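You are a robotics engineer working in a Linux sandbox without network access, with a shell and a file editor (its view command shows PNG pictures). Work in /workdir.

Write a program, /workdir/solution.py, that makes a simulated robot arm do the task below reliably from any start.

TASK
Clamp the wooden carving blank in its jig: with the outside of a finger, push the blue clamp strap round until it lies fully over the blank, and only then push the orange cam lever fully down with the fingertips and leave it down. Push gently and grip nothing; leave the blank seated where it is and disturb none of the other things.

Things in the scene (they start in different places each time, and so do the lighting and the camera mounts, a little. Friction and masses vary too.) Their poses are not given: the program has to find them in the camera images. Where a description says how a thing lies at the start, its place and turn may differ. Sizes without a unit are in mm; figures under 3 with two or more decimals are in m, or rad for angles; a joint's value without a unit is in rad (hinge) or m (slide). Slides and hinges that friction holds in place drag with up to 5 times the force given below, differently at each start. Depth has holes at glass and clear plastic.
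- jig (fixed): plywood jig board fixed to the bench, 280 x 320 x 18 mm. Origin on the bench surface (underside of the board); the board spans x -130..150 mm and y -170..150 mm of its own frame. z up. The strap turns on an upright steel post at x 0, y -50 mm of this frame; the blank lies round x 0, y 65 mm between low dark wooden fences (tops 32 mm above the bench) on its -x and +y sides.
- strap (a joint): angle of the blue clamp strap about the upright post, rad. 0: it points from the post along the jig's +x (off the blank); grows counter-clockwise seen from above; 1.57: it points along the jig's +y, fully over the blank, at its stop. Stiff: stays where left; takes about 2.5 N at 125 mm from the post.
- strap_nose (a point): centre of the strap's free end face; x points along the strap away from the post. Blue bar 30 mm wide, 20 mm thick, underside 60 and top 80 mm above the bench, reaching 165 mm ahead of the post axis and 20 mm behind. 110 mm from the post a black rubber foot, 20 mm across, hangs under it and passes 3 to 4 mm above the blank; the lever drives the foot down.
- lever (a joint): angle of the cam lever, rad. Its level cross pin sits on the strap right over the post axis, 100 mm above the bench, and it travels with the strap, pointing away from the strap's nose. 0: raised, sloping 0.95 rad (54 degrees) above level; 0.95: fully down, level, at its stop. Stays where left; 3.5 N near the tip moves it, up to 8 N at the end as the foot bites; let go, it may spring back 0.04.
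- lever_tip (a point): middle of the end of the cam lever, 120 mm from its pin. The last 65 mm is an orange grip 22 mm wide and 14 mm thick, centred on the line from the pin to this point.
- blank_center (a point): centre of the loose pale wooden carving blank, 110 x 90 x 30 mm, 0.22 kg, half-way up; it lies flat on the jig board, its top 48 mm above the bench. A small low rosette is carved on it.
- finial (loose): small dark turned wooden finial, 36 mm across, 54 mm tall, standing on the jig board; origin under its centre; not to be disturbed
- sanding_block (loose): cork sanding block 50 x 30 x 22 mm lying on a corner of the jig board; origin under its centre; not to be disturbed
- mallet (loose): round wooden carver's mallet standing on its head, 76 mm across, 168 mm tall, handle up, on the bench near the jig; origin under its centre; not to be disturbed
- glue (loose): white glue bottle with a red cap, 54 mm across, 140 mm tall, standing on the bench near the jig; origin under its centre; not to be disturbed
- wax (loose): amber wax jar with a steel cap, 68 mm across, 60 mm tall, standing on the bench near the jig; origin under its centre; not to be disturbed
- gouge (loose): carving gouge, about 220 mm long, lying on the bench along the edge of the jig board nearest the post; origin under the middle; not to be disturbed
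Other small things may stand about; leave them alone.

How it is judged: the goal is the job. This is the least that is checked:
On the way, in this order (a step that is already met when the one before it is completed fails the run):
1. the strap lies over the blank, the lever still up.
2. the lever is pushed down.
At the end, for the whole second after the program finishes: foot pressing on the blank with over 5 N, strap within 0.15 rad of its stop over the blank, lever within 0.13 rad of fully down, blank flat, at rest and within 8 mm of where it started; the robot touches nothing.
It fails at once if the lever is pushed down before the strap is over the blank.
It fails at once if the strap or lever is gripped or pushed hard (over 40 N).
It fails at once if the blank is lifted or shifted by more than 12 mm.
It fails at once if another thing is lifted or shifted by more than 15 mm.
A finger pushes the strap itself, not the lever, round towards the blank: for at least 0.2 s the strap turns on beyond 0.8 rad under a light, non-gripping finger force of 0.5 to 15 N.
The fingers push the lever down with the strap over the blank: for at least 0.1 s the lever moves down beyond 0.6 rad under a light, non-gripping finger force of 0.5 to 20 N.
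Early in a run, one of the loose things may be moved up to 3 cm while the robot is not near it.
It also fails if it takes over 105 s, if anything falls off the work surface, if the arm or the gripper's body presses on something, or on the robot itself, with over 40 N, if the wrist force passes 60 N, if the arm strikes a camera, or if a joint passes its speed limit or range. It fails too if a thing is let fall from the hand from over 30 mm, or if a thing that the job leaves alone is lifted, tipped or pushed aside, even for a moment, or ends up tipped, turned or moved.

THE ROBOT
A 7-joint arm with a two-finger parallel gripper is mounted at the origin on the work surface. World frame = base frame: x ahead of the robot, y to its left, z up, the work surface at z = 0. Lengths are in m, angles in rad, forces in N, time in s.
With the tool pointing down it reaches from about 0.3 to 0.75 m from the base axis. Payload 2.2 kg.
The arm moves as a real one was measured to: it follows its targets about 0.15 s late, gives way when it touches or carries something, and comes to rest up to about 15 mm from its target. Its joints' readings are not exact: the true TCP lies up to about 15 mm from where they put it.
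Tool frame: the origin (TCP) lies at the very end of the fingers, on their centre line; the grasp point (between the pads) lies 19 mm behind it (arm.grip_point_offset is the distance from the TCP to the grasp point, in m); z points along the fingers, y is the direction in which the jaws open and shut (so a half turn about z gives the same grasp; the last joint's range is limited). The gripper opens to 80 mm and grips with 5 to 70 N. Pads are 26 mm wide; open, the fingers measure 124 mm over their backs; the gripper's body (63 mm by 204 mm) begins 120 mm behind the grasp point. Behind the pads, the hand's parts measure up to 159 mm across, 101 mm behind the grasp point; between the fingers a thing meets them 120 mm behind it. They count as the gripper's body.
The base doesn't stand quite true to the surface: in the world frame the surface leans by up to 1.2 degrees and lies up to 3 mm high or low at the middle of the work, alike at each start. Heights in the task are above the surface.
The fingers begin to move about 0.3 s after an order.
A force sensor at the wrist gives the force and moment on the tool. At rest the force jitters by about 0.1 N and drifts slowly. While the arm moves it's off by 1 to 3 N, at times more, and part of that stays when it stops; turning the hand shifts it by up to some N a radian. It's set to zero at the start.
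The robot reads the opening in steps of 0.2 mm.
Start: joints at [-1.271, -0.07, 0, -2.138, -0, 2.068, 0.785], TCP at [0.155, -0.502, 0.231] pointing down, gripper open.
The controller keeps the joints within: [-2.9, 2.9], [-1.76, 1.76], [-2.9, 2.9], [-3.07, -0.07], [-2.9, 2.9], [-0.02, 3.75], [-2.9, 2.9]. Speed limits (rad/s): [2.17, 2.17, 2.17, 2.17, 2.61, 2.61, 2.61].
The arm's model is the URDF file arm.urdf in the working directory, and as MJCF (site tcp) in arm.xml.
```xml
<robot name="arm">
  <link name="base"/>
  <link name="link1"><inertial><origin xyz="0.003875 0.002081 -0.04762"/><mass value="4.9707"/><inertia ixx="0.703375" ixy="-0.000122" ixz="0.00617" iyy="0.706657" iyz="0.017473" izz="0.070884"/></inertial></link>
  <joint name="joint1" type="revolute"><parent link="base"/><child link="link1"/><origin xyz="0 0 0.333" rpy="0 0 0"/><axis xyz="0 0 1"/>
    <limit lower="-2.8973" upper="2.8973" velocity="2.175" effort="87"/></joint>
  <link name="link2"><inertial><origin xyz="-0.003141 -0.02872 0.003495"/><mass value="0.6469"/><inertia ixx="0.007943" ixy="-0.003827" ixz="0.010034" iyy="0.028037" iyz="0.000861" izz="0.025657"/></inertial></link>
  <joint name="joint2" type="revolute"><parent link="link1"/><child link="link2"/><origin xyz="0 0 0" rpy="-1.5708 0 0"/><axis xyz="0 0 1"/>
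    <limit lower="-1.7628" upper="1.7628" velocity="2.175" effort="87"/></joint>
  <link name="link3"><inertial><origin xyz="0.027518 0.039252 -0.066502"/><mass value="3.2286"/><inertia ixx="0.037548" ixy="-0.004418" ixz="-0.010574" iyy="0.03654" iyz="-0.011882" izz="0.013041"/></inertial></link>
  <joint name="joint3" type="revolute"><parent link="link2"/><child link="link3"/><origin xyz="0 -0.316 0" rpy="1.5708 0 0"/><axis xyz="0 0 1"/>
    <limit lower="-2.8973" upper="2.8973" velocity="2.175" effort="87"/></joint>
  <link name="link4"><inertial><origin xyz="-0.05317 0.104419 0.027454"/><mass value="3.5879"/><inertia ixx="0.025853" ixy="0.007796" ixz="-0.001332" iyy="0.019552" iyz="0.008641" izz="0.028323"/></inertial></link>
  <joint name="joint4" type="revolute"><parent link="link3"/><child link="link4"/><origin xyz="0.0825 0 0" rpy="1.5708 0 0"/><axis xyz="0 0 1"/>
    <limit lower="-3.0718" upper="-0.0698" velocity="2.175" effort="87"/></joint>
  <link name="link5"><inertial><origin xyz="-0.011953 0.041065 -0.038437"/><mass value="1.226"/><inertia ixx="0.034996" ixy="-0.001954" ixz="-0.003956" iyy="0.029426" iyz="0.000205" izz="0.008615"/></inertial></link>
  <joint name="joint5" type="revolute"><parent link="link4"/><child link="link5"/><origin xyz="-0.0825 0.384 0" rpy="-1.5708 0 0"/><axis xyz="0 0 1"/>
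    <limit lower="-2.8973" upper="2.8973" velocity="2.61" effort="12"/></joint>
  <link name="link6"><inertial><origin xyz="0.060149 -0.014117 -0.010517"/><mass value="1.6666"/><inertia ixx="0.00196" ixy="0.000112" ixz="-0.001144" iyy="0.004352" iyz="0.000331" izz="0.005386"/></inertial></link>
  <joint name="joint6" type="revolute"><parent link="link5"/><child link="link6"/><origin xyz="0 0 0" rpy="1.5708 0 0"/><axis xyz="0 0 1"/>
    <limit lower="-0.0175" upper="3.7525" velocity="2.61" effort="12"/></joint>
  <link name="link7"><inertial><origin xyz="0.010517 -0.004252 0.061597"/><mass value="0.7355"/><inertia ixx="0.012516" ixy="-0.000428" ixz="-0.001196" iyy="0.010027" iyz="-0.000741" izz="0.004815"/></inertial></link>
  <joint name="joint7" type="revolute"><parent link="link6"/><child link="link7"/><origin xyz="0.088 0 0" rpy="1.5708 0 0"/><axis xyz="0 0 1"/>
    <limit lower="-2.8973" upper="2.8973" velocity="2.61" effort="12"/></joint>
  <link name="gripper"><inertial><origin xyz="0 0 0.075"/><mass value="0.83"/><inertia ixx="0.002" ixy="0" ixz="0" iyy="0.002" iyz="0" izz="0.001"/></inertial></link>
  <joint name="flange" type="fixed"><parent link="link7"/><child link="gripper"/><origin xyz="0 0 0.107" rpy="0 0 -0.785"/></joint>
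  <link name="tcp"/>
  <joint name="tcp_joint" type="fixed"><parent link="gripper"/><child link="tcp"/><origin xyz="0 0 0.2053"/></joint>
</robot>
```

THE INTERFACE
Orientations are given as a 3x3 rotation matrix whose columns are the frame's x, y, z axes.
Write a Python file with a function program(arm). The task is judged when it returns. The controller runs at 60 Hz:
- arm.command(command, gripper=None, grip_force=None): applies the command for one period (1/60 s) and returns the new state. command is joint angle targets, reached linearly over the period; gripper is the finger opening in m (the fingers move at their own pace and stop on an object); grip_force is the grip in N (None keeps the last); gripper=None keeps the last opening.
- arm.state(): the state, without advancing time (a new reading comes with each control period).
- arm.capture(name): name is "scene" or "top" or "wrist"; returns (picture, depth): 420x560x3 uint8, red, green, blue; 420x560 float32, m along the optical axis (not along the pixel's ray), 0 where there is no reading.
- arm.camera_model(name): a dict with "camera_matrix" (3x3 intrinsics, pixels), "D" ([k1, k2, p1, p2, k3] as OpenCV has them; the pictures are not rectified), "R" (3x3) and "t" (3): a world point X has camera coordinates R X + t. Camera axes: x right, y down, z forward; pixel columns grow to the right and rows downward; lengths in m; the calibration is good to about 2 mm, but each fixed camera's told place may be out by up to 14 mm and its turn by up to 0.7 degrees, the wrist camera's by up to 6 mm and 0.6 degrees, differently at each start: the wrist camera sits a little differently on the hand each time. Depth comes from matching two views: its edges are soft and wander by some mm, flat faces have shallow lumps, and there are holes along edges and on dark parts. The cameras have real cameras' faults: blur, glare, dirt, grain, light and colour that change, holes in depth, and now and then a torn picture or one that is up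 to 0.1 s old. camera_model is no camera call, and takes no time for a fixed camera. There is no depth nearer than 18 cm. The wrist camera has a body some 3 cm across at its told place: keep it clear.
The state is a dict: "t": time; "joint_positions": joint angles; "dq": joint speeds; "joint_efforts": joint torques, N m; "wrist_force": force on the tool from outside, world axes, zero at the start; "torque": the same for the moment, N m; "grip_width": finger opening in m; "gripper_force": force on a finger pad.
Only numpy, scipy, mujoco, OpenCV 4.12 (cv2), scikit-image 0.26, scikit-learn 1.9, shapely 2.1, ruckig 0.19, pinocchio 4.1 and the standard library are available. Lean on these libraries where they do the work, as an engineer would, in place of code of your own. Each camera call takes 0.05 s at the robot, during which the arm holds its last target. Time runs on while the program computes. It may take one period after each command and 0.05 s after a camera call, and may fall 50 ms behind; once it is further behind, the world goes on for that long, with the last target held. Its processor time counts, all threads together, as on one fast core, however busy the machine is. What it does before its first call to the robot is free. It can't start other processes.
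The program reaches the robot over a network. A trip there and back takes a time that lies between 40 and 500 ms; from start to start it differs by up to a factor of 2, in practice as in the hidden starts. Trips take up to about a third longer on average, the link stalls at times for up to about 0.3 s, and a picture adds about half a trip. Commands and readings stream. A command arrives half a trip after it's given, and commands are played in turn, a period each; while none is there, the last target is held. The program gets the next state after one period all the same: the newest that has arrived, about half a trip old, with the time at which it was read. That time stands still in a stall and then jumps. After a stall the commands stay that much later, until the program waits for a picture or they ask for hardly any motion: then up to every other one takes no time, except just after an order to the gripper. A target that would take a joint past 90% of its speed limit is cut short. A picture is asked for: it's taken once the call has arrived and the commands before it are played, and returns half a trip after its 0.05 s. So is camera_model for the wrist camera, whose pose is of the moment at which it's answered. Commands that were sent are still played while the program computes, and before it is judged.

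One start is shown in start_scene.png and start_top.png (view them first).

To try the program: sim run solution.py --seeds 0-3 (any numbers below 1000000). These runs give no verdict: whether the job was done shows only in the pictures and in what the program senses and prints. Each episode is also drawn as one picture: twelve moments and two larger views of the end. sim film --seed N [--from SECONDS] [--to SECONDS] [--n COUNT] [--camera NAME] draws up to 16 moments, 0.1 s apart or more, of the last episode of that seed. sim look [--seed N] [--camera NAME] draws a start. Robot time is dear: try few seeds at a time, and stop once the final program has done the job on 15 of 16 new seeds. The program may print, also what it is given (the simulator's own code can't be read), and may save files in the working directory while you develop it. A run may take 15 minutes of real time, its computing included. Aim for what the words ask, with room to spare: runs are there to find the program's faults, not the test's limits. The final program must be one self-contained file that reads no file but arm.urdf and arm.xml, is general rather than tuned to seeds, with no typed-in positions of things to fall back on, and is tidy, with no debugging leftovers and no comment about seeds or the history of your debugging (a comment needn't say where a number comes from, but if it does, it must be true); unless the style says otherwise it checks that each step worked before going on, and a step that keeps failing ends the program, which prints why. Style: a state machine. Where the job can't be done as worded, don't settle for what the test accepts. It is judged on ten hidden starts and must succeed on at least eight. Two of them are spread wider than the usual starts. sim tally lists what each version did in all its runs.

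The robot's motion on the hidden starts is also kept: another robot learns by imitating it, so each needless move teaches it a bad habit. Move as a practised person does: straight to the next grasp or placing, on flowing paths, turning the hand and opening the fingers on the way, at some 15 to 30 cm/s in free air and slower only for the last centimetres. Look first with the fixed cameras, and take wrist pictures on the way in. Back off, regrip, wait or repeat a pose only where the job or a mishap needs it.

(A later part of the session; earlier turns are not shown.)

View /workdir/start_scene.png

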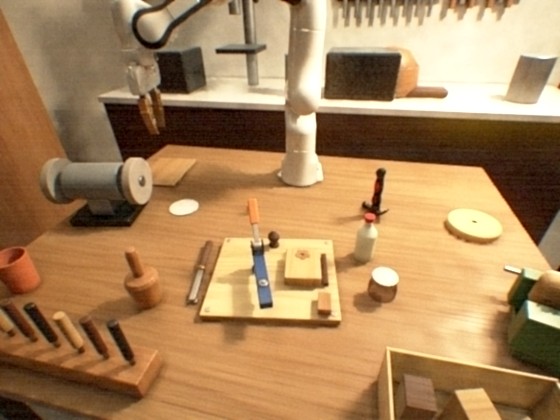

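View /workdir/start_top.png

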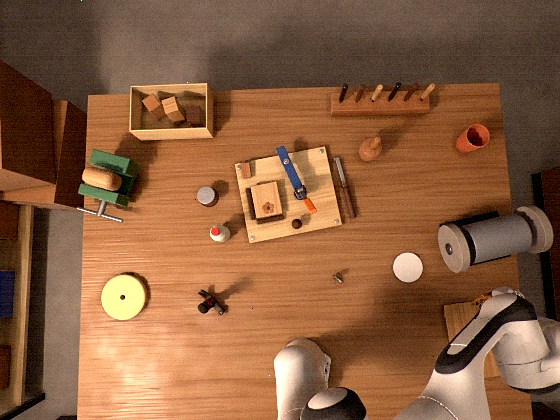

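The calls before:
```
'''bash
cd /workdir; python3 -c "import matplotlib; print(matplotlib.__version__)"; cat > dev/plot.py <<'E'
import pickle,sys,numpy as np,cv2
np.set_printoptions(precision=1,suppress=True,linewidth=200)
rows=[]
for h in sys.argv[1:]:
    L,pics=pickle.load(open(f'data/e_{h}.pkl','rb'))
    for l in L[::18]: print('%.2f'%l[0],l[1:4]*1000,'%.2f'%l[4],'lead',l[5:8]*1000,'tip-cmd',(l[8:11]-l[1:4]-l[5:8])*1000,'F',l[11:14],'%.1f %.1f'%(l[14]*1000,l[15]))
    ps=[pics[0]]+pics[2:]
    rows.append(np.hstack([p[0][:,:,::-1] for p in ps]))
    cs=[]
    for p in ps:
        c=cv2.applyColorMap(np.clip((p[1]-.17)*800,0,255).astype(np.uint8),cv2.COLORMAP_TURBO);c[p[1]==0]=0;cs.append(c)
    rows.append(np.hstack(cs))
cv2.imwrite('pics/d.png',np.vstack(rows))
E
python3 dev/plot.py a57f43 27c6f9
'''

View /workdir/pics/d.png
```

```text
0.84 [ 154.8 -500.8  230.5] -1.27 lead [0. 0. 0.] tip-cmd [-0. -0. -0.] F [ 0.  -0.1 -0.1] 80.5 0.0
1.14 [ 170.4 -489.3  235.6] -1.23 lead [0. 0. 0.] tip-cmd [-15.6 -11.6  -5.1] F [ 0. -0. -0.] 80.5 0.0
1.38 [ 236.4 -440.4  257.2] -1.05 lead [0. 0. 0.] tip-cmd [-81.4 -59.9 -27.2] F [-0.5  0.2 -0. ] 80.5 0.0
1.75 [ 306.7 -388.4  276.9] -0.85 lead [0. 0. 0.] tip-cmd [-94.6 -83.3 -35.2] F [-0.7  0.6 -0.9] 80.5 0.0
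2.00 [ 378.7 -335.1  277.1] -0.65 lead [0. 0. 0.] tip-cmd [-105.1  -88.2  -12. ] F [-0.6 -0.1  0.7] 80.5 0.0
2.35 [ 451.  -281.6  274.2] -0.45 lead [0. 0. 0.] tip-cmd [-99.1 -75.2   1.3] F [-1.3  0.1 -0.8] 80.5 0.0
2.60 [ 523.3 -228.2  271.2] -0.25 lead [0. 0. 0.] tip-cmd [-116.1  -79.6    4.5] F [-2.7 -1.3 -0.2] 80.5 0.0
2.95 [ 586.  -181.8  252.3] -0.08 lead [0. 0. 0.] tip-cmd [-107.5  -73.7   18.9] F [-2.5 -1.3  0.5] 80.5 0.0
3.24 [ 639.  -142.6  219.2] 0.06 lead [0. 0. 0.] tip-cmd [-91.7 -59.9  48.1] F [-1.7 -1.1  1. ] 80.5 0.0
3.52 [ 658.8 -127.9  206.8] 0.12 lead [0. 0. 0.] tip-cmd [-62.7 -34.5  32.9] F [-2.2 -1.4 -1.1] 80.5 0.0
4.28 [ 658.8 -127.9  206.7] 0.12 lead [0. 0. 0.] tip-cmd [-1.8  1.4 -1.4] F [-3.1 -1.6  0. ] 80.5 0.0
4.63 [ 658.8 -127.9  206.7] 0.12 lead [0. 0. 0.] tip-cmd [-1.8  1.4 -1.4] F [-3.2 -1.6 -0.2] 80.5 0.0
5.44 [ 658.8 -127.9  206.7] 0.12 lead [0. 0. 0.] tip-cmd [-1.8  1.4 -1.4] F [-3.5 -1.6 -0.1] 80.5 0.0
5.78 [ 660.1 -130.5  195.3] 0.12 lead [0. 0. 0.] tip-cmd [-3.   4.1 10. ] F [-3.3 -1.7 -0. ] 80.5 0.0
6.05 [ 664.7 -140.2  153.5] 0.13 lead [0. 0. 0.] tip-cmd [-7.6 13.7 51.7] F [-3.5 -1.7  0.2] 72.0 0.0
6.32 [ 669.2 -149.7  112.2] 0.14 lead [0. 0. 0.] tip-cmd [-14.5  19.7  73.2] F [-4.6 -2.4  1.5] 45.7 0.0
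6.65 [ 670.3 -152.   102. ] 0.15 lead [0. 0. 0.] tip-cmd [-10.3  10.7  30.5] F [-2.4 -2.  -0.4] 12.3 0.0
6.96 [ 670.3 -152.   102. ] 0.15 lead [0. 0. 0.] tip-cmd [-6.5  3.  -1.1] F [-3.7 -2.2 -0.7] 3.9 0.0
7.27 [ 670.3 -152.   102. ] 0.15 lead [0. 0. 0.] tip-cmd [-5.2  2.6 -1.8] F [-3.6 -1.6 -0. ] 3.9 0.0
7.58 [ 670.3 -152.   102. ] 0.15 lead [0. 0. 0.] tip-cmd [-5.2  2.6 -1.8] F [-3.3 -1.6 -0.1] 3.9 0.0
7.88 [ 670.3 -152.   102. ] 0.15 lead [ 1.  -0.5  0.3] tip-cmd [-6.2  3.  -2.1] F [-3.2 -1.4 -0.2] 3.9 0.0
8.11 [ 670.3 -152.   102. ] 0.15 lead [ 2.5 -1.2  0.9] tip-cmd [-7.7  3.8 -2.6] F [-3.1 -1.6 -0.1] 3.9 0.0
8.47 [ 670.3 -152.   102. ] 0.15 lead [ 3.9 -2.   1.2] tip-cmd [-7.5  4.2 -1.4] F [-3.5 -1.9  0.3] 3.9 0.0
8.74 [ 670.3 -152.   102. ] 0.15 lead [ 4.8 -2.6  1.1] tip-cmd [-7.4  4.5 -0.2] F [-3.3 -1.8  0.1] 3.9 0.0
9.06 [ 670.3 -152.   102. ] 0.15 lead [ 5.5 -3.1  0.7] tip-cmd [-7.4  4.4  1. ] F [-3.7 -1.9 -0. ] 3.9 0.0
9.38 [ 670.3 -152.   102. ] 0.15 lead [ 6.  -3.4  0.1] tip-cmd [-7.4  4.2  1.7] F [-3.3 -1.7  0.1] 3.9 0.0
9.67 [ 670.3 -152.   102. ] 0.15 lead [ 6.3 -3.6 -0.3] tip-cmd [-7.1  4.   1.6] F [-3.6 -2.1  0.1] 3.9 0.0
9.97 [ 670.3 -152.    97.5] 0.15 lead [ 6.5 -3.7 -0.6] tip-cmd [-6.7  3.8  5.9] F [-3.6 -2.   0.2] 3.9 0.0
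10.27 [ 670.3 -152.    72.3] 0.15 lead [ 6.5 -3.7 -0.8] tip-cmd [-6.6  3.7 30.6] F [-3.5 -1.9  0. ] 3.9 0.0
10.56 [ 670.3 -152.    66. ] 0.15 lead [ 6.8 -3.7 -1.7] tip-cmd [-8.3  4.  27.2] F [-3.  -1.8  0.7] 3.9 0.0
10.85 [ 670.3 -152.    66. ] 0.15 lead [ 7.1 -3.8 -3.7] tip-cmd [-7.1  3.7  3.3] F [-3.7 -2.2 -1.2] 3.9 0.0
11.17 [ 670.3 -152.    66. ] 0.15 lead [ 6.8 -3.7 -3. ] tip-cmd [-5.7  3.4  0.5] F [-3.6 -1.8 -0.2] 3.9 0.0
11.47 [ 670.3 -152.    66. ] 0.15 lead [ 6.5 -3.6 -2.2] tip-cmd [-5.4  3.2 -0.2] F [-3.4 -1.8 -0.4] 3.9 0.0
11.76 [ 670.2 -151.3   66. ] 0.15 lead [ 6.2 -3.5 -1.5] tip-cmd [-4.9  2.4 -1. ] F [-3.4 -1.7 -0.2] 3.9 0.0
12.07 [ 668.3 -138.2   66. ] 0.15 lead [ 5.8 -3.4 -0.7] tip-cmd [ -2.7 -10.8  -1.7] F [-3.4 -1.7 -0.3] 3.9 0.0
12.36 [ 667.  -120.3   65.9] 0.23 lead [ 5.4 -2.8 -0. ] tip-cmd [ -0.8 -28.3  -2.3] F [-3.2 -1.9 -0.4] 3.9 0.0
12.66 [ 664.9 -102.4   65.8] 0.35 lead [ 4.1 -1.   0.9] tip-cmd [  4.3 -31.2  -5.2] F [-3.1 -2.3  0.2] 3.9 0.0
12.91 [660.6 -85.   65.7] 0.48 lead [2.1 1.9 2.3] tip-cmd [ 11.8 -43.9  -5.9] F [-2.7 -9.5 -0.2] 3.9 3.0
13.26 [654.1 -68.2  65.5] 0.60 lead [-0.8  6.3  3.1] tip-cmd [ 20.4 -41.9  -4.7] F [-1.3 -8.3  0.1] 3.9 3.1
13.57 [645.7 -52.3  65.4] 0.73 lead [-4.4  9.2  3.4] tip-cmd [ 27.8 -38.6  -3. ] F [ 0.4 -9.  -0.2] 3.9 3.2
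13.88 [635.3 -37.7  65.2] 0.85 lead [-7.9 10.3  3.2] tip-cmd [ 34.1 -33.2  -1.8] F [ 1.1 -8.   0.2] 3.9 3.4
14.18 [623.2 -24.4  65.1] 0.97 lead [-11.5  10.4   2.7] tip-cmd [ 39.7 -28.   -0.5] F [ 2.9 -7.1  1.2] 3.9 3.6
14.43 [609.5 -12.7  64.9] 1.10 lead [-15.    9.8   2. ] tip-cmd [ 47.  -25.5   0.9] F [ 3.9 -6.9  1. ] 3.9 3.8
14.72 [596.1  -3.6  64.8] 1.21 lead [-18.3   8.5   1.1] tip-cmd [ 50.2 -19.3   2.4] F [ 5.1 -6.3  2.2] 3.9 4.0
15.03 [593.6  -2.1  64.7] 1.23 lead [-21.1   7.    0.1] tip-cmd [39.  -6.6  3.8] F [ 5.5 -4.9  2.7] 3.9 4.3
15.36 [593.6  -2.1  64.7] 1.23 lead [-21.1   7.    0.1] tip-cmd [22.9  1.2  4.2] F [ 6.1 -3.6  3.2] 3.9 4.4
15.62 [593.6  -2.1  64.7] 1.23 lead [-21.1   7.    0.1] tip-cmd [20.5  1.2  4.3] F [ 6.5 -3.2  3.9] 3.9 4.5
15.97 [593.6  -2.1  64.7] 1.23 lead [-21.1   7.    0.1] tip-cmd [20.5  1.2  4.3] F [ 6.1 -3.   4. ] 3.9 4.5
16.27 [591.9  -1.1  64.7] 1.24 lead [-21.1   7.    0.1] tip-cmd [22.3  0.3  4.3] F [ 6.3 -3.3  4.1] 3.9 4.5
16.54 [589.2   0.3  64.7] 1.26 lead [-21.1   7.    0.1] tip-cmd [24.9 -1.2  4.3] F [ 6.4 -2.9  3.9] 3.9 4.6
16.88 [586.5   1.7  64.7] 1.29 lead [-21.1   7.    0.1] tip-cmd [25.8 -1.5  4.4] F [ 6.8 -3.   4.4] 3.9 4.6
17.15 [583.7   3.   64.6] 1.31 lead [-21.1   7.    0.1] tip-cmd [27.8 -2.2  4.5] F [ 7.7 -3.8  3.8] 3.9 5.2
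17.48 [580.9   4.3  64.6] 1.33 lead [-21.1   7.    0.1] tip-cmd [30.5 -3.1  4.6] F [ 9.4 -4.9  2.8] 3.9 5.8
17.77 [578.1   5.5  64.6] 1.35 lead [-21.1   7.    0.1] tip-cmd [33.3 -3.9  4.7] F [10.4 -5.6  2.5] 3.9 6.4
18.07 [575.3   6.6  64.5] 1.37 lead [-21.1   7.    0.1] tip-cmd [36.  -4.8  4.9] F [12.3 -6.3  2.5] 3.8 6.9
18.38 [572.5   7.7  64.5] 1.39 lead [-21.1   7.    0.1] tip-cmd [38.8 -5.6  5. ] F [13.3 -7.6  2.6] 3.8 7.6
18.66 [569.6   8.7  64.5] 1.41 lead [-21.1   7.    0.1] tip-cmd [41.6 -6.3  5.2] F [15.  -8.3  1.1] 3.8 8.0
18.98 [569.6   8.7  64.5] 1.41 lead [-21.1   7.    0.1] tip-cmd [41.4 -6.1  5.6] F [15.8 -9.4  1.2] 3.8 8.6
19.23 [569.6   8.7  64.5] 1.41 lead [-21.1   7.    0.1] tip-cmd [41.  -5.9  6.3] F [16.3 -9.2  1.9] 3.8 8.8
19.57 [570.7   8.3  64.7] 1.41 lead [-25.    6.8  -1.2] tip-cmd [43.8 -5.3  7.6] F [16.4 -9.2  1.6] 3.8 8.8
19.86 [591.5   1.5  68.1] 1.35 lead [-30.6   6.3  -3.1] tip-cmd [28.5  2.   6.1] F [17.3 -9.2  2. ] 3.8 9.2
20.13 [605.6  -6.6  94.6] 1.22 lead [-32.    4.5  -4.4] tip-cmd [ 16.   11.7 -19. ] F [15.7 -6.6  1.9] 3.8 8.2
20.48 [589.5 -27.6 144.1] 0.93 lead [-30.9   2.1  -5.2] tip-cmd [ 30.   31.5 -65.3] F [ 2.5 -4.2  1. ] 3.9 2.5
20.75 [558.2 -71.1 180.5] 0.48 lead [-25.2  -0.2  -0.2] tip-cmd [ 48.8  65.4 -84. ] F [-3.8 -4.5 -2.5] 3.9 0.0
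21.07 [ 526.5 -115.1  216.5] 0.03 lead [-20.9  -2.8   5.3] tip-cmd [ 55.9  74.2 -70.4] F [-2.3 -4.7  0.3] 3.9 0.0
21.33 [ 505.9 -143.7  239.9] -0.26 lead [-18.8  -5.3   9.8] tip-cmd [ 50.   61.8 -62.5] F [-2.2 -2.4 -0. ] 3.9 0.0
21.68 [ 505.3 -144.6  240.7] -0.27 lead [-18.1  -6.2  11.2] tip-cmd [ 16.7  11.8 -17.8] F [-4.1 -1.4  0.7] 3.9 0.0
22.67 [ 505.3 -144.7  240.5] -0.27 lead [-16.3  -5.   10. ] tip-cmd [ 2.5 -3.7 -0.8] F [-2.9 -0.8 -0.1] 3.9 0.0
22.97 [ 507.1 -152.2  225.9] -0.27 lead [-12.2  -2.4   7.3] tip-cmd [-3.3  1.3 16.5] F [-3.  -1.  -0.3] 3.9 0.0
23.22 [ 509.9 -164.2  202.5] -0.27 lead [-7.9 -0.2  4.6] tip-cmd [-11.3  12.9  40.4] F [-3.  -0.5  0.6] 3.9 0.0
23.57 [ 510.3 -166.   199. ] -0.27 lead [-2.7 -0.3  0.7] tip-cmd [-15.5   8.8  19.2] F [-1.8 -0.8 -0.3] 3.9 0.0
23.82 [ 510.3 -166.   199. ] -0.27 lead [ 1.6 -1.  -0.6] tip-cmd [-13.9   3.4   1.8] F [-1.7 -0.7 -0.2] 3.9 0.0
24.06 [ 510.3 -166.   199. ] -0.27 lead [ 4.8 -1.5 -0.6] tip-cmd [-14.4   3.1   0.5] F [-2.9 -0.6 -0.5] 3.9 0.0
24.47 [ 510.3 -166.   199. ] -0.27 lead [ 7.  -1.8 -0.5] tip-cmd [-12.1   1.9  -0.5] F [-2.9 -1.   0.2] 3.9 0.0
24.73 [ 510.1 -166.8  198.6] -0.27 lead [ 8.4 -1.8 -0.2] tip-cmd [-11.9   2.2  -0. ] F [-3.7 -0.5  0.2] 3.9 0.0
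25.04 [ 507.7 -175.2  194.2] -0.27 lead [ 9.  -1.7 -0.1] tip-cmd [-7.1  9.9  4.1] F [-2.7 -1.  -0.3] 3.9 0.0
25.36 [ 505.  -185.   187.8] -0.27 lead [ 8.7 -1.9 -0.2] tip-cmd [-2.3 19.5 10.7] F [-2.9 -0.6 -0. ] 3.9 0.0
25.67 [ 502.5 -194.   180.4] -0.27 lead [ 7.7 -4.1 -1.1] tip-cmd [-0.3 26.  15.6] F [-3.2 -0.6  0.4] 3.9 0.0
25.78 [ 500.2 -202.1  171.8] -0.27 lead [ 6.4 -7.  -2.8] tip-cmd [ 2.2 32.4 23.5] F [-2.8 -0.3  0.1] 3.9 0.0
26.27 [ 498.2 -209.2  162.4] -0.27 lead [ 5.1 -9.6 -4.8] tip-cmd [ 2.1 27.5 24.7] F [-2.6  1.8  0.8] 3.9 1.1
26.56 [ 496.5 -215.3  152.2] -0.27 lead [  3.9 -11.4  -6.8] tip-cmd [ 2.  23.9 27. ] F [-2.   1.4  1. ] 3.9 1.1
26.86 [ 495.2 -220.2  141.4] -0.27 lead [  3.  -12.   -8.4] tip-cmd [ 1.3 19.2 28.4] F [-3.2  1.1  1.4] 3.9 1.0
27.16 [ 494.2 -223.8  130.1] -0.27 lead [  2.4 -12.  -10.4] tip-cmd [ 0.3 14.6 29.8] F [-2.3  0.2  1.6] 3.9 1.0
27.46 [ 493.8 -225.1  125. ] -0.27 lead [  2.2 -10.8 -11.1] tip-cmd [-1.2  8.7 23.3] F [-2.2  0.7  1.9] 3.9 1.0
27.77 [ 493.8 -225.1  125. ] -0.27 lead [  2.2 -10.4 -11.3] tip-cmd [-2.9  3.5 10.7] F [-2.2  0.5  2.7] 4.1 1.4
28.00 [ 493.8 -225.1  125. ] -0.27 lead [  2.2 -10.4 -11.3] tip-cmd [-3.1  2.7  5. ] F [-2.9 -0.4  3.5] 3.9 1.9
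28.32 [ 493.8 -225.1  125. ] -0.27 lead [  2.2 -10.4 -11.3] tip-cmd [-3.1  2.7  4.7] F [-3.  -0.5  3.7] 3.9 1.9
28.42 [ 493.8 -225.3  124. ] -0.27 lead [  2.2 -10.4 -11.3] tip-cmd [-3.   2.9  5.8] F [-3.2 -0.3  3.8] 3.9 1.9
28.93 [ 493.6 -225.9  120.9] -0.27 lead [  2.2 -10.4 -11.3] tip-cmd [-2.9  3.4  8.9] F [-3.  -0.4  3.6] 3.9 1.9
29.23 [ 493.5 -226.4  117.7] -0.27 lead [  2.2 -10.4 -11.3] tip-cmd [-2.8  3.9 11.3] F [-2.7 -0.9  3.5] 3.9 2.0
29.57 [ 493.3 -226.8  114.6] -0.27 lead [  2.2 -10.4 -11.3] tip-cmd [-2.8  3.8 11.3] F [-3.  -0.4  4.1] 3.9 2.2
29.86 [ 493.3 -227.1  111.5] -0.27 lead [  2.2 -10.4 -11.3] tip-cmd [-2.8  3.8 11.8] F [-2.6  0.2  4.5] 3.9 2.3
30.07 [ 493.2 -227.3  108.3] -0.27 lead [  2.2 -10.4 -11.3] tip-cmd [-2.9  3.8 13. ] F [-2.6 -0.3  4.8] 3.9 2.4
30.46 [ 493.2 -227.3  105.2] -0.27 lead [  2.2 -10.4 -11.3] tip-cmd [-2.9  3.6 12.6] F [-2.6 -0.2  5.2] 3.9 2.6
30.77 [ 493.2 -227.3  102. ] -0.27 lead [  2.2 -10.4 -11.3] tip-cmd [-2.9  3.4 13.8] F [-3.4  0.3  7.6] 3.9 3.7
31.07 [ 493.2 -227.3   98.9] -0.27 lead [  2.2 -10.4 -11.3] tip-cmd [-2.9  3.5 16.6] F [-3.5  0.4  9.7] 3.9 4.7
31.33 [ 493.2 -227.3   95.7] -0.27 lead [  2.2 -10.4 -11.3] tip-cmd [-2.9  3.5 19.5] F [-3.9  0.7 12.1] 3.9 5.9
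31.65 [ 493.2 -227.3   92.6] -0.27 lead [  2.2 -10.4 -11.3] tip-cmd [-2.9  3.4 22.3] F [-4.5  0.9 15. ] 3.9 7.3
31.82 [ 493.2 -227.3   89.4] -0.27 lead [  2.2 -10.4 -11.3] tip-cmd [-2.9  3.4 25.2] F [-4.6  1.1 16.6] 3.9 8.1
32.27 [ 493.2 -227.3   86.3] -0.27 lead [  2.2 -10.4 -11.3] tip-cmd [-2.9  3.4 27.9] F [-5.6  1.5 20.7] 4.1 10.2
32.52 [ 493.2 -227.3   83.1] -0.27 lead [  2.2 -10.4 -11.3] tip-cmd [-2.9  3.5 30.8] F [-5.9  1.9 23.1] 4.1 11.4
32.86 [ 493.2 -227.3   80.8] -0.27 lead [  2.2 -10.4 -11.3] tip-cmd [-2.9  3.4 32.7] F [-6.8  2.2 26.3] 4.1 13.0
33.17 [ 493.2 -227.3   80.8] -0.27 lead [  2.2 -10.4 -11.3] tip-cmd [-2.9  3.4 32.4] F [-7.2  2.5 29.4] 4.1 14.4
33.44 [ 493.2 -227.3   80.8] -0.27 lead [  2.2 -10.4 -11.3] tip-cmd [-2.9  3.4 32.3] F [-7.5  2.7 30.8] 4.1 15.1
33.72 [ 492.9 -225.7   87.6] -0.27 lead [  2.2 -10.4 -11.3] tip-cmd [-2.6  1.9 25.6] F [-7.4  2.7 30.7] 4.1 15.1
34.07 [ 491.4 -216.8  127.2] -0.27 lead [  2.2 -10.4 -11.3] tip-cmd [ -1.  -7. -14.] F [-7.7  2.6 30.6] 4.1 15.1
34.37 [ 489.6 -207.   171. ] -0.27 lead [  2.2 -10.4 -11.3] tip-cmd [  1.6 -16.8 -55.6] F [-7.4 -0.3 10.2] 3.9 5.3
34.62 [ 488.4 -200.2  201. ] -0.27 lead [  2.2 -10.4 -11.3] tip-cmd [  8.4 -18.2 -69.3] F [-3.5 -0.8 -0.7] 3.9 0.0
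34.94 [ 488.4 -200.   202.2] -0.27 lead [  2.2 -10.4 -11.3] tip-cmd [  5.7 -11.  -31.6] F [-3.2 -0.9 -1. ] 3.9 0.0
1.01 [ 154.8 -500.8  230.5] -1.27 lead [0. 0. 0.] tip-cmd [-0.  0.  0.] F [-0.1  0.   0. ] 80.5 0.0
1.25 [ 167.2 -485.6  234.8] -1.23 lead [0. 0. 0.] tip-cmd [-12.4 -15.2  -4.3] F [ 0.  -0.1  0.1] 80.5 0.0
1.58 [ 219.5 -421.3  253.2] -1.05 lead [0. 0. 0.] tip-cmd [-64.7 -79.4 -22.8] F [-0.1  0.2 -0. ] 80.5 0.0
1.88 [ 275.  -353.1  272.3] -0.86 lead [0. 0. 0.] tip-cmd [-110.5 -142.1  -43. ] F [-1.2 -0.4  0.9] 80.5 0.0
2.23 [ 331.2 -283.9  278.5] -0.67 lead [0. 0. 0.] tip-cmd [ -98.8 -140.3  -26.4] F [5.2 3.4 0.1] 80.5 0.0
2.54 [ 388.  -214.1  276.1] -0.48 lead [0. 0. 0.] tip-cmd [-108.1 -145.6   -6.5] F [0.1 1.2 0.4] 80.5 0.0
2.85 [ 444.7 -144.3  273.7] -0.28 lead [0. 0. 0.] tip-cmd [-106.5 -141.3    3.2] F [1.4 0.8 0.2] 80.5 0.0
3.11 [501.5 -74.6 271.2] -0.09 lead [0. 0. 0.] tip-cmd [-120.2 -147.1    3.9] F [ 1.9  0.  -0.2] 80.5 0.0
3.42 [551.9 -12.5 256. ] 0.08 lead [0. 0. 0.] tip-cmd [-119.5 -132.5   18.3] F [2.5 2.3 0.6] 80.5 0.0
3.74 [595.7  41.2 227.3] 0.23 lead [0. 0. 0.] tip-cmd [-103.7 -112.7   43.4] F [2.3 2.4 0.2] 80.5 0.0
4.02 [624.2  76.4 208.4] 0.33 lead [0. 0. 0.] tip-cmd [-86.4 -90.3  50.2] F [ 0.3  3.1 -0.5] 80.5 0.0
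4.27 [625.2  77.5 207.8] 0.33 lead [0. 0. 0.] tip-cmd [-51.8 -47.8  25.5] F [1.9 2.1 0.1] 80.5 0.0
5.33 [625.2  77.5 207.8] 0.33 lead [0. 0. 0.] tip-cmd [-2.   0.3 -1.8] F [0.4 2.8 0.3] 80.5 0.0
5.53 [625.2  77.5 207.8] 0.33 lead [0. 0. 0.] tip-cmd [-2.   0.3 -1.8] F [0.5 2.8 0.3] 80.5 0.0
6.62 [626.3  76.6 204.8] 0.34 lead [0. 0. 0.] tip-cmd [-3.1  1.3  1.3] F [0.4 3.  0.4] 80.5 0.0
6.92 [638.   66.6 171.6] 0.35 lead [0. 0. 0.] tip-cmd [-14.9  11.2  34.5] F [0.4 2.9 0.3] 80.5 0.0
7.21 [652.4  54.3 130.8] 0.36 lead [0. 0. 0.] tip-cmd [-29.5  22.8  73.8] F [-0.1  3.   0.6] 66.3 0.0
7.52 [661.5  46.5 104.9] 0.37 lead [0. 0. 0.] tip-cmd [-32.7  20.2  65.8] F [0.1 2.8 0.6] 35.7 0.0
7.82 [661.8  46.3 104.2] 0.37 lead [0. 0. 0.] tip-cmd [-21.    9.1  28.3] F [-0.4  3.   1. ] 6.5 0.0
8.12 [661.8  46.3 104.2] 0.37 lead [0. 0. 0.] tip-cmd [-11.2   0.8   1.5] F [ 1.1  2.6 -0.8] 3.9 0.0
8.40 [661.8  46.3 104.2] 0.37 lead [0. 0. 0.] tip-cmd [-6.1  0.1 -0.7] F [0.8 2.8 0.4] 3.9 0.0
8.72 [661.8  46.3 104.2] 0.37 lead [ 0.3 -0.   0. ] tip-cmd [-5.9  0.2 -0.3] F [ 0.3  3.2 -0.1] 3.9 0.0
8.99 [661.8  46.3 104.2] 0.37 lead [ 2.  -0.1  0.1] tip-cmd [-7.6  0.2 -0.3] F [0.2 3.1 0. ] 3.9 0.0
9.32 [661.8  46.3 104.2] 0.37 lead [ 3.7 -0.1  0.2] tip-cmd [-9.2  0.3 -0.4] F [ 0.2  3.  -0.1] 3.9 0.0
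9.60 [661.8  46.3 104.2] 0.37 lead [ 5.2 -0.2  0.1] tip-cmd [-9.8  0.4  0.6] F [0.4 3.1 0.3] 3.9 0.0
9.91 [661.8  46.3 104.2] 0.37 lead [ 6.4 -0.3 -0.2] tip-cmd [-9.5  0.6  1.3] F [ 0.1  2.9 -0. ] 3.9 0.0
10.19 [661.8  46.3 104.2] 0.37 lead [ 7.1 -0.4 -0.5] tip-cmd [-8.5  0.9  1.3] F [0.6 3.1 0.3] 3.9 0.0
10.51 [661.8  46.3 104.2] 0.37 lead [ 7.3 -0.6 -0.7] tip-cmd [-7.1  1.1  1.2] F [0.8 2.9 0.2] 3.9 0.0
10.82 [661.8  46.3 103.8] 0.37 lead [ 7.1 -0.7 -0.8] tip-cmd [-5.8  1.4  1.3] F [0.4 3.1 0.1] 3.9 0.0
11.10 [661.8  46.3  85.8] 0.37 lead [ 6.6 -0.9 -0.8] tip-cmd [-5.1  1.6 19. ] F [0.6 3.  0.1] 3.9 0.0
11.42 [661.8  46.3  68.5] 0.37 lead [ 6.2 -1.1 -0.9] tip-cmd [-4.7  1.8 36.3] F [0.7 3.  0. ] 3.9 0.0
11.72 [661.8  46.3  68.2] 0.37 lead [ 6.  -1.3 -3.9] tip-cmd [-7.3  1.5 26.2] F [0.6 1.8 0.8] 3.9 0.0
11.95 [661.8  46.3  68.2] 0.37 lead [ 6.3 -1.3 -6.6] tip-cmd [-6.7  1.4  7.1] F [ 0.9  2.6 -0.2] 3.9 0.0
12.30 [661.8  46.3  68.2] 0.37 lead [ 6.2 -1.3 -6. ] tip-cmd [-5.4  1.4  3.6] F [0.5 3.  0.2] 3.9 0.0
12.59 [661.8  46.3  68.2] 0.37 lead [ 6.  -1.3 -5. ] tip-cmd [-5.6  1.2  0.3] F [0.6 3.5 0.2] 3.9 0.0
12.89 [659.5  52.2  68.1] 0.37 lead [ 5.8 -1.3 -3.5] tip-cmd [-2.9 -4.7 -1.6] F [0.3 3.1 0.3] 3.9 0.0
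13.21 [653.8  68.9  67.9] 0.40 lead [ 5.6 -1.3 -1.9] tip-cmd [  3.1 -21.4  -3. ] F [0.2 3.1 0.5] 3.9 0.0
13.52 [648.6  86.1  67.8] 0.52 lead [ 4.9 -0.  -0.4] tip-cmd [  9.  -39.4  -4.4] F [0.4 2.6 0.3] 3.9 0.0
13.78 [641.4 102.6  67.6] 0.64 lead [2.8 4.  1.1] tip-cmd [ 16.5 -45.6  -6.3] F [0.3 2.4 0.2] 3.9 0.0
14.05 [632.3 118.   67.4] 0.77 lead [-0.4  9.3  2.7] tip-cmd [ 28.3 -59.6  -6.7] F [ 2.6 -4.8  1.2] 3.9 3.1
14.43 [621.3 132.3  67.2] 0.89 lead [-4.6 15.   3.7] tip-cmd [ 35.5 -50.9  -5.7] F [ 3.  -2.4  0.2] 3.9 3.2
14.72 [608.6 145.   67. ] 1.02 lead [-8.9 17.8  4.1] tip-cmd [ 43.6 -47.3  -4.4] F [ 3.5 -3.   0.8] 3.9 3.3
15.01 [594.5 156.1  66.7] 1.14 lead [-14.2  21.    4.2] tip-cmd [ 49.4 -40.5  -2.8] F [ 3.9 -3.4  1.7] 3.9 3.4
15.32 [579.1 165.4  66.5] 1.26 lead [-17.9  20.6   3.8] tip-cmd [ 52.7 -31.9  -1.3] F [ 4.5 -2.5  0.4] 3.9 3.5
15.59 [563.1 172.6  66.2] 1.39 lead [-20.8  18.8   3.1] tip-cmd [ 56.1 -24.1   0. ] F [ 4.  -1.8  1.7] 3.9 3.6
15.92 [557.6 174.6  66.1] 1.43 lead [-23.   15.8   2.1] tip-cmd [ 44.1 -10.4   1.7] F [ 5.5 -0.8  2.4] 3.9 3.7
16.21 [557.5 174.6  66.1] 1.43 lead [-23.3  15.2   1.9] tip-cmd [27.3 -2.7  2. ] F [4.7 0.1 3. ] 3.9 3.9
16.49 [557.5 174.6  66.1] 1.43 lead [-23.3  15.2   1.9] tip-cmd [20.   0.1  2.5] F [7.4 2.1 3.3] 3.9 4.9
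16.81 [557.5 174.6  66.1] 1.43 lead [-23.3  15.2   1.9] tip-cmd [20.   0.2  2.6] F [7.6 2.9 3.2] 3.9 4.8
17.12 [556.3 175.   66.1] 1.44 lead [-23.3  15.2   1.9] tip-cmd [21.3 -0.2  2.6] F [7.7 2.7 3.1] 3.9 4.8
17.40 [553.3 175.9  66. ] 1.46 lead [-23.3  15.2   1.9] tip-cmd [24.2 -1.1  2.7] F [7.6 2.8 3.2] 3.9 4.8
17.73 [550.4 176.7  66. ] 1.48 lead [-23.3  15.2   1.9] tip-cmd [27.1 -1.8  2.7] F [8.3 2.8 3. ] 3.9 5.1
17.98 [547.5 177.5  65.9] 1.50 lead [-23.3  15.2   1.9] tip-cmd [29.8 -2.3  2.8] F [9.5 1.7 2.6] 3.9 5.6
18.32 [544.5 178.2  65.9] 1.52 lead [-23.3  15.2   1.9] tip-cmd [32.5 -2.5  3.1] F [11.5  0.5  2.5] 3.9 6.3
18.62 [541.5 178.9  65.9] 1.54 lead [-23.3  15.2   1.9] tip-cmd [35.3 -2.8  3.4] F [12.6 -0.3  2. ] 3.8 6.9
18.93 [538.5 179.5  65.8] 1.56 lead [-23.3  15.2   1.9] tip-cmd [38.  -2.9  3.9] F [14.1 -0.5  2.3] 3.8 7.5
19.18 [535.5 180.   65.8] 1.58 lead [-23.3  15.2   1.9] tip-cmd [40.7 -2.9  4.5] F [14.7 -1.   2.3] 3.8 8.0
19.51 [532.5 180.4  65.7] 1.60 lead [-23.3  15.2   1.9] tip-cmd [43.3 -2.8  5.2] F [16.5 -1.   2.5] 3.8 8.6
19.82 [530.3 180.7  65.7] 1.62 lead [-23.3  15.2   1.9] tip-cmd [45.  -2.5  6.1] F [17.7 -1.5  2.7] 3.8 9.2
20.02 [530.3 180.7  65.7] 1.62 lead [-23.3  15.2   1.9] tip-cmd [44.7 -2.1  6.6] F [18.1 -1.3  2.6] 3.8 9.6
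20.40 [530.3 180.7  65.7] 1.62 lead [-23.3  15.2   1.9] tip-cmd [44.1 -1.3  7.7] F [19.2 -1.4  3. ] 3.8 10.2
20.73 [534.8 180.2  66.4] 1.61 lead [-29.1  11.2  -0.9] tip-cmd [45.3  3.4 10.1] F [19.4 -1.5  3.5] 3.8 10.2
21.01 [560.9 176.9  71.3] 1.53 lead [-34.8   7.   -3.8] tip-cmd [24.8 10.9  8.1] F [19.8 -0.8  4.3] 3.8 10.5
21.30 [569.1 170.4 108.5] 1.37 lead [-36.    2.2  -6. ] tip-cmd [ 17.9  21.9 -26.9] F [19.5  1.7  4.5] 3.8 10.3
21.57 [553.6 138.1 154. ] 1.02 lead [-34.5  -2.8  -7.5] tip-cmd [ 32.8  58.3 -70.4] F [8.9 6.6 5.4] 3.8 5.8
21.87 [531.1  88.8 190. ] 0.57 lead [-29.2  -8.2  -1. ] tip-cmd [  46.9   98.9 -107.1] F [-0.6  2.5 -0.2] 3.9 0.4
22.13 [508.8  39.9 225.7] 0.13 lead [-25.1 -15.3  12.1] tip-cmd [  55.8  134.  -112.4] F [ 0.2  5.3 -0.1] 3.9 0.0
22.51 [498.7  17.8 241.8] -0.07 lead [-23.9 -25.5  23.3] tip-cmd [ 42.3  94.6 -89. ] F [-0.3  1.3  0.4] 3.9 0.0
22.82 [498.7  17.7 241.9] -0.07 lead [-23.4 -26.7  25.3] tip-cmd [ 22.1  38.9 -38. ] F [0.9 2.8 0.8] 3.9 0.0
23.86 [499.   16.9 240.4] -0.08 lead [-19.2 -20.2  20.5] tip-cmd [-0.1 -8.9  3.4] F [0.8 2.4 0.1] 3.9 0.0
24.13 [503.    7.  219.7] -0.08 lead [-13.5 -11.3  13.7] tip-cmd [-9.9 -7.9 30.8] F [1.  2.3 0.1] 3.9 0.0
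24.48 [506.7  -2.3 200.6] -0.09 lead [-7.7 -3.   6.9] tip-cmd [-20.1  -2.5  53.2] F [1.1 2.4 0.3] 3.9 0.0
24.77 [506.9  -2.7 199.7] -0.09 lead [-0.8  2.  -1.3] tip-cmd [-22.9  -6.4  33.3] F [ 2.   2.7 -1.2] 3.9 0.0
25.07 [506.9  -2.7 199.7] -0.09 lead [ 4.4  3.9 -5. ] tip-cmd [-18.1  -8.4  10.6] F [ 1.3  2.1 -0.2] 3.9 0.0
25.37 [506.9  -2.7 199.7] -0.09 lead [ 7.7  5.2 -5.5] tip-cmd [-16.   -8.6   3.8] F [ 0.8  2.2 -0. ] 3.9 0.0
25.69 [506.9  -2.7 199.7] -0.09 lead [ 9.5  5.8 -4.3] tip-cmd [-12.6  -7.   -1.3] F [ 1.2  2.4 -0.2] 3.9 0.0
25.98 [506.7  -5.2 198.6] -0.09 lead [ 9.9  6.  -2.6] tip-cmd [-9.3 -3.7 -1.9] F [ 0.9  2.4 -0.3] 3.9 0.0
26.18 [505.8 -15.1 193.3] -0.09 lead [ 9.5  5.8 -1.1] tip-cmd [-6.1  7.1  2.5] F [ 0.8  2.2 -0.2] 3.9 0.0
26.51 [504.9 -25.  186.6] -0.09 lead [ 8.5  5.  -0.1] tip-cmd [-2.8 17.8  9.3] F [ 0.7  2.2 -0.1] 3.9 0.0
26.80 [504.1 -34.1 178.9] -0.09 lead [ 7.2  2.1 -0.3] tip-cmd [-1.3 24.  15.1] F [0.3 1.8 0.5] 3.9 0.0
27.17 [503.4 -42.3 170.1] -0.09 lead [ 6.  -0.4 -1.1] tip-cmd [-1.5 21.7 18.5] F [ 0.8  1.8 -0.1] 3.9 0.0
27.49 [502.7 -49.3 160.4] -0.09 lead [ 5.1 -2.9 -2.6] tip-cmd [-1.  24.1 24.4] F [1.  4.4 1. ] 3.9 1.1
27.79 [502.2 -55.3 150. ] -0.09 lead [ 4.3 -5.3 -4.6] tip-cmd [-1.2 21.4 27.6] F [0.8 4.  1.8] 3.9 1.1
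28.03 [501.8 -60.  139. ] -0.09 lead [ 3.7 -6.9 -6.7] tip-cmd [-1.4 20.  32.4] F [1.7 4.5 1.5] 3.9 1.1
28.35 [501.5 -63.3 128.3] -0.09 lead [ 3.3 -7.9 -9.1] tip-cmd [-2.3 14.8 33. ] F [1.9 3.5 1.5] 3.9 1.1
28.59 [501.4 -63.9 125.9] -0.09 lead [  3.3  -7.7 -10.7] tip-cmd [-3.1  9.6 27. ] F [1.3 3.5 2.1] 3.9 1.0
28.98 [501.4 -63.9 125.9] -0.09 lead [  3.3  -7.7 -10.7] tip-cmd [-4.2  3.1 10.1] F [1.2 4.1 2.7] 3.9 1.4
29.26 [501.4 -63.9 125.9] -0.09 lead [  3.3  -7.7 -10.7] tip-cmd [-4.3  2.2  4.7] F [0.6 3.7 3.3] 3.9 1.8
29.59 [501.4 -63.9 125.9] -0.09 lead [  3.3  -7.7 -10.7] tip-cmd [-4.2  2.2  4.7] F [0.6 3.7 3.5] 3.9 1.8
29.82 [501.4 -64.3 124. ] -0.09 lead [  3.3  -7.7 -10.7] tip-cmd [-4.2  2.6  6.6] F [0.6 3.7 3.5] 3.9 1.8
30.12 [501.3 -64.8 120.9] -0.09 lead [  3.3  -7.7 -10.7] tip-cmd [-4.2  3.2  9.7] F [0.6 3.8 3.6] 3.9 1.8
30.47 [501.3 -65.3 117.8] -0.09 lead [  3.3  -7.7 -10.7] tip-cmd [-4.2  3.4 11.3] F [1.1 4.  3.7] 3.9 1.9
30.78 [501.2 -65.7 114.6] -0.09 lead [  3.3  -7.7 -10.7] tip-cmd [-4.2  3.4 11.4] F [0.2 4.1 4.4] 3.9 2.1
31.09 [501.2 -66.  111.5] -0.09 lead [  3.3  -7.7 -10.7] tip-cmd [-4.2  3.4 12. ] F [0.7 4.3 4.5] 3.9 2.3
31.32 [501.2 -66.1 108.3] -0.09 lead [  3.3  -7.7 -10.7] tip-cmd [-4.2  3.3 13. ] F [0.1 4.2 4.9] 3.9 2.5
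31.67 [501.2 -66.1 105.2] -0.09 lead [  3.3  -7.7 -10.7] tip-cmd [-4.2  3.1 13.2] F [0.2 4.3 5.2] 3.9 2.7
31.99 [501.2 -66.1 102. ] -0.09 lead [  3.3  -7.7 -10.7] tip-cmd [-4.2  3.1 15.5] F [-0.8  4.7  8.7] 3.9 4.3
32.27 [501.2 -66.1  98.9] -0.09 lead [  3.3  -7.7 -10.7] tip-cmd [-4.2  3.1 18.4] F [-1.4  4.8 11.5] 3.9 5.7
32.52 [501.2 -66.1  95.7] -0.09 lead [  3.3  -7.7 -10.7] tip-cmd [-4.1  3.1 21.3] F [-2.  5. 14.] 3.9 6.9
32.88 [501.2 -66.1  92.6] -0.09 lead [  3.3  -7.7 -10.7] tip-cmd [-4.1  3.1 24.1] F [-2.8  5.1 17.6] 3.9 8.6
33.10 [501.2 -66.1  89.4] -0.09 lead [  3.3  -7.7 -10.7] tip-cmd [-4.1  3.1 27.1] F [-3.4  5.1 19.7] 3.9 9.7
33.49 [501.2 -66.1  86.3] -0.09 lead [  3.3  -7.7 -10.7] tip-cmd [-4.1  3.1 29.9] F [-4.4  5.2 23.7] 3.9 11.7
33.78 [501.2 -66.1  84.9] -0.09 lead [  3.3  -7.7 -10.7] tip-cmd [-4.1  3.1 31.1] F [-4.9  5.3 26.7] 3.9 13.2
34.06 [501.2 -66.1  84.9] -0.09 lead [  3.3  -7.7 -10.7] tip-cmd [-4.1  3.1 30.9] F [-5.6  5.4 29.6] 3.9 14.7
34.33 [501.2 -66.1  84.9] -0.09 lead [  3.3  -7.7 -10.7] tip-cmd [-4.1  3.1 30.7] F [-6.1  5.6 31.1] 3.9 15.4
34.68 [499.9 -62.7 100.3] -0.09 lead [  3.3  -7.7 -10.7] tip-cmd [-2.8 -0.3 15.3] F [-6.   5.5 31.1] 3.9 15.4
34.98 [496.4 -53.2 143.3] -0.09 lead [  3.3  -7.7 -10.7] tip-cmd [  0.7  -9.7 -27.7] F [-6.   5.5 31.3] 3.9 15.4
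35.23 [492.9 -43.8 186.4] -0.09 lead [  3.3  -7.7 -10.7] tip-cmd [  4.5 -19.3 -70.1] F [-6.3  5.2 23. ] 3.9 11.3
35.58 [491.5 -40.1 203. ] -0.09 lead [  3.3  -7.7 -10.7] tip-cmd [ 11.1 -19.  -72.5] F [ 0.5  1.8 -0.6] 3.9 0.0
35.88 [491.5 -40.1 203. ] -0.09 lead [  3.3  -7.7 -10.7] tip-cmd [  8.7  -9.4 -22.7] F [0.6 2.3 0.8] 3.9 0.0
Traceback (most recent call last):
  File "<string>", line 1, in <module>
    import matplotlib; print(matplotlib.__version__)
    ^^^^^^^^^^^^^^^^^
ModuleNotFoundError: No module named 'matplotlib'
```

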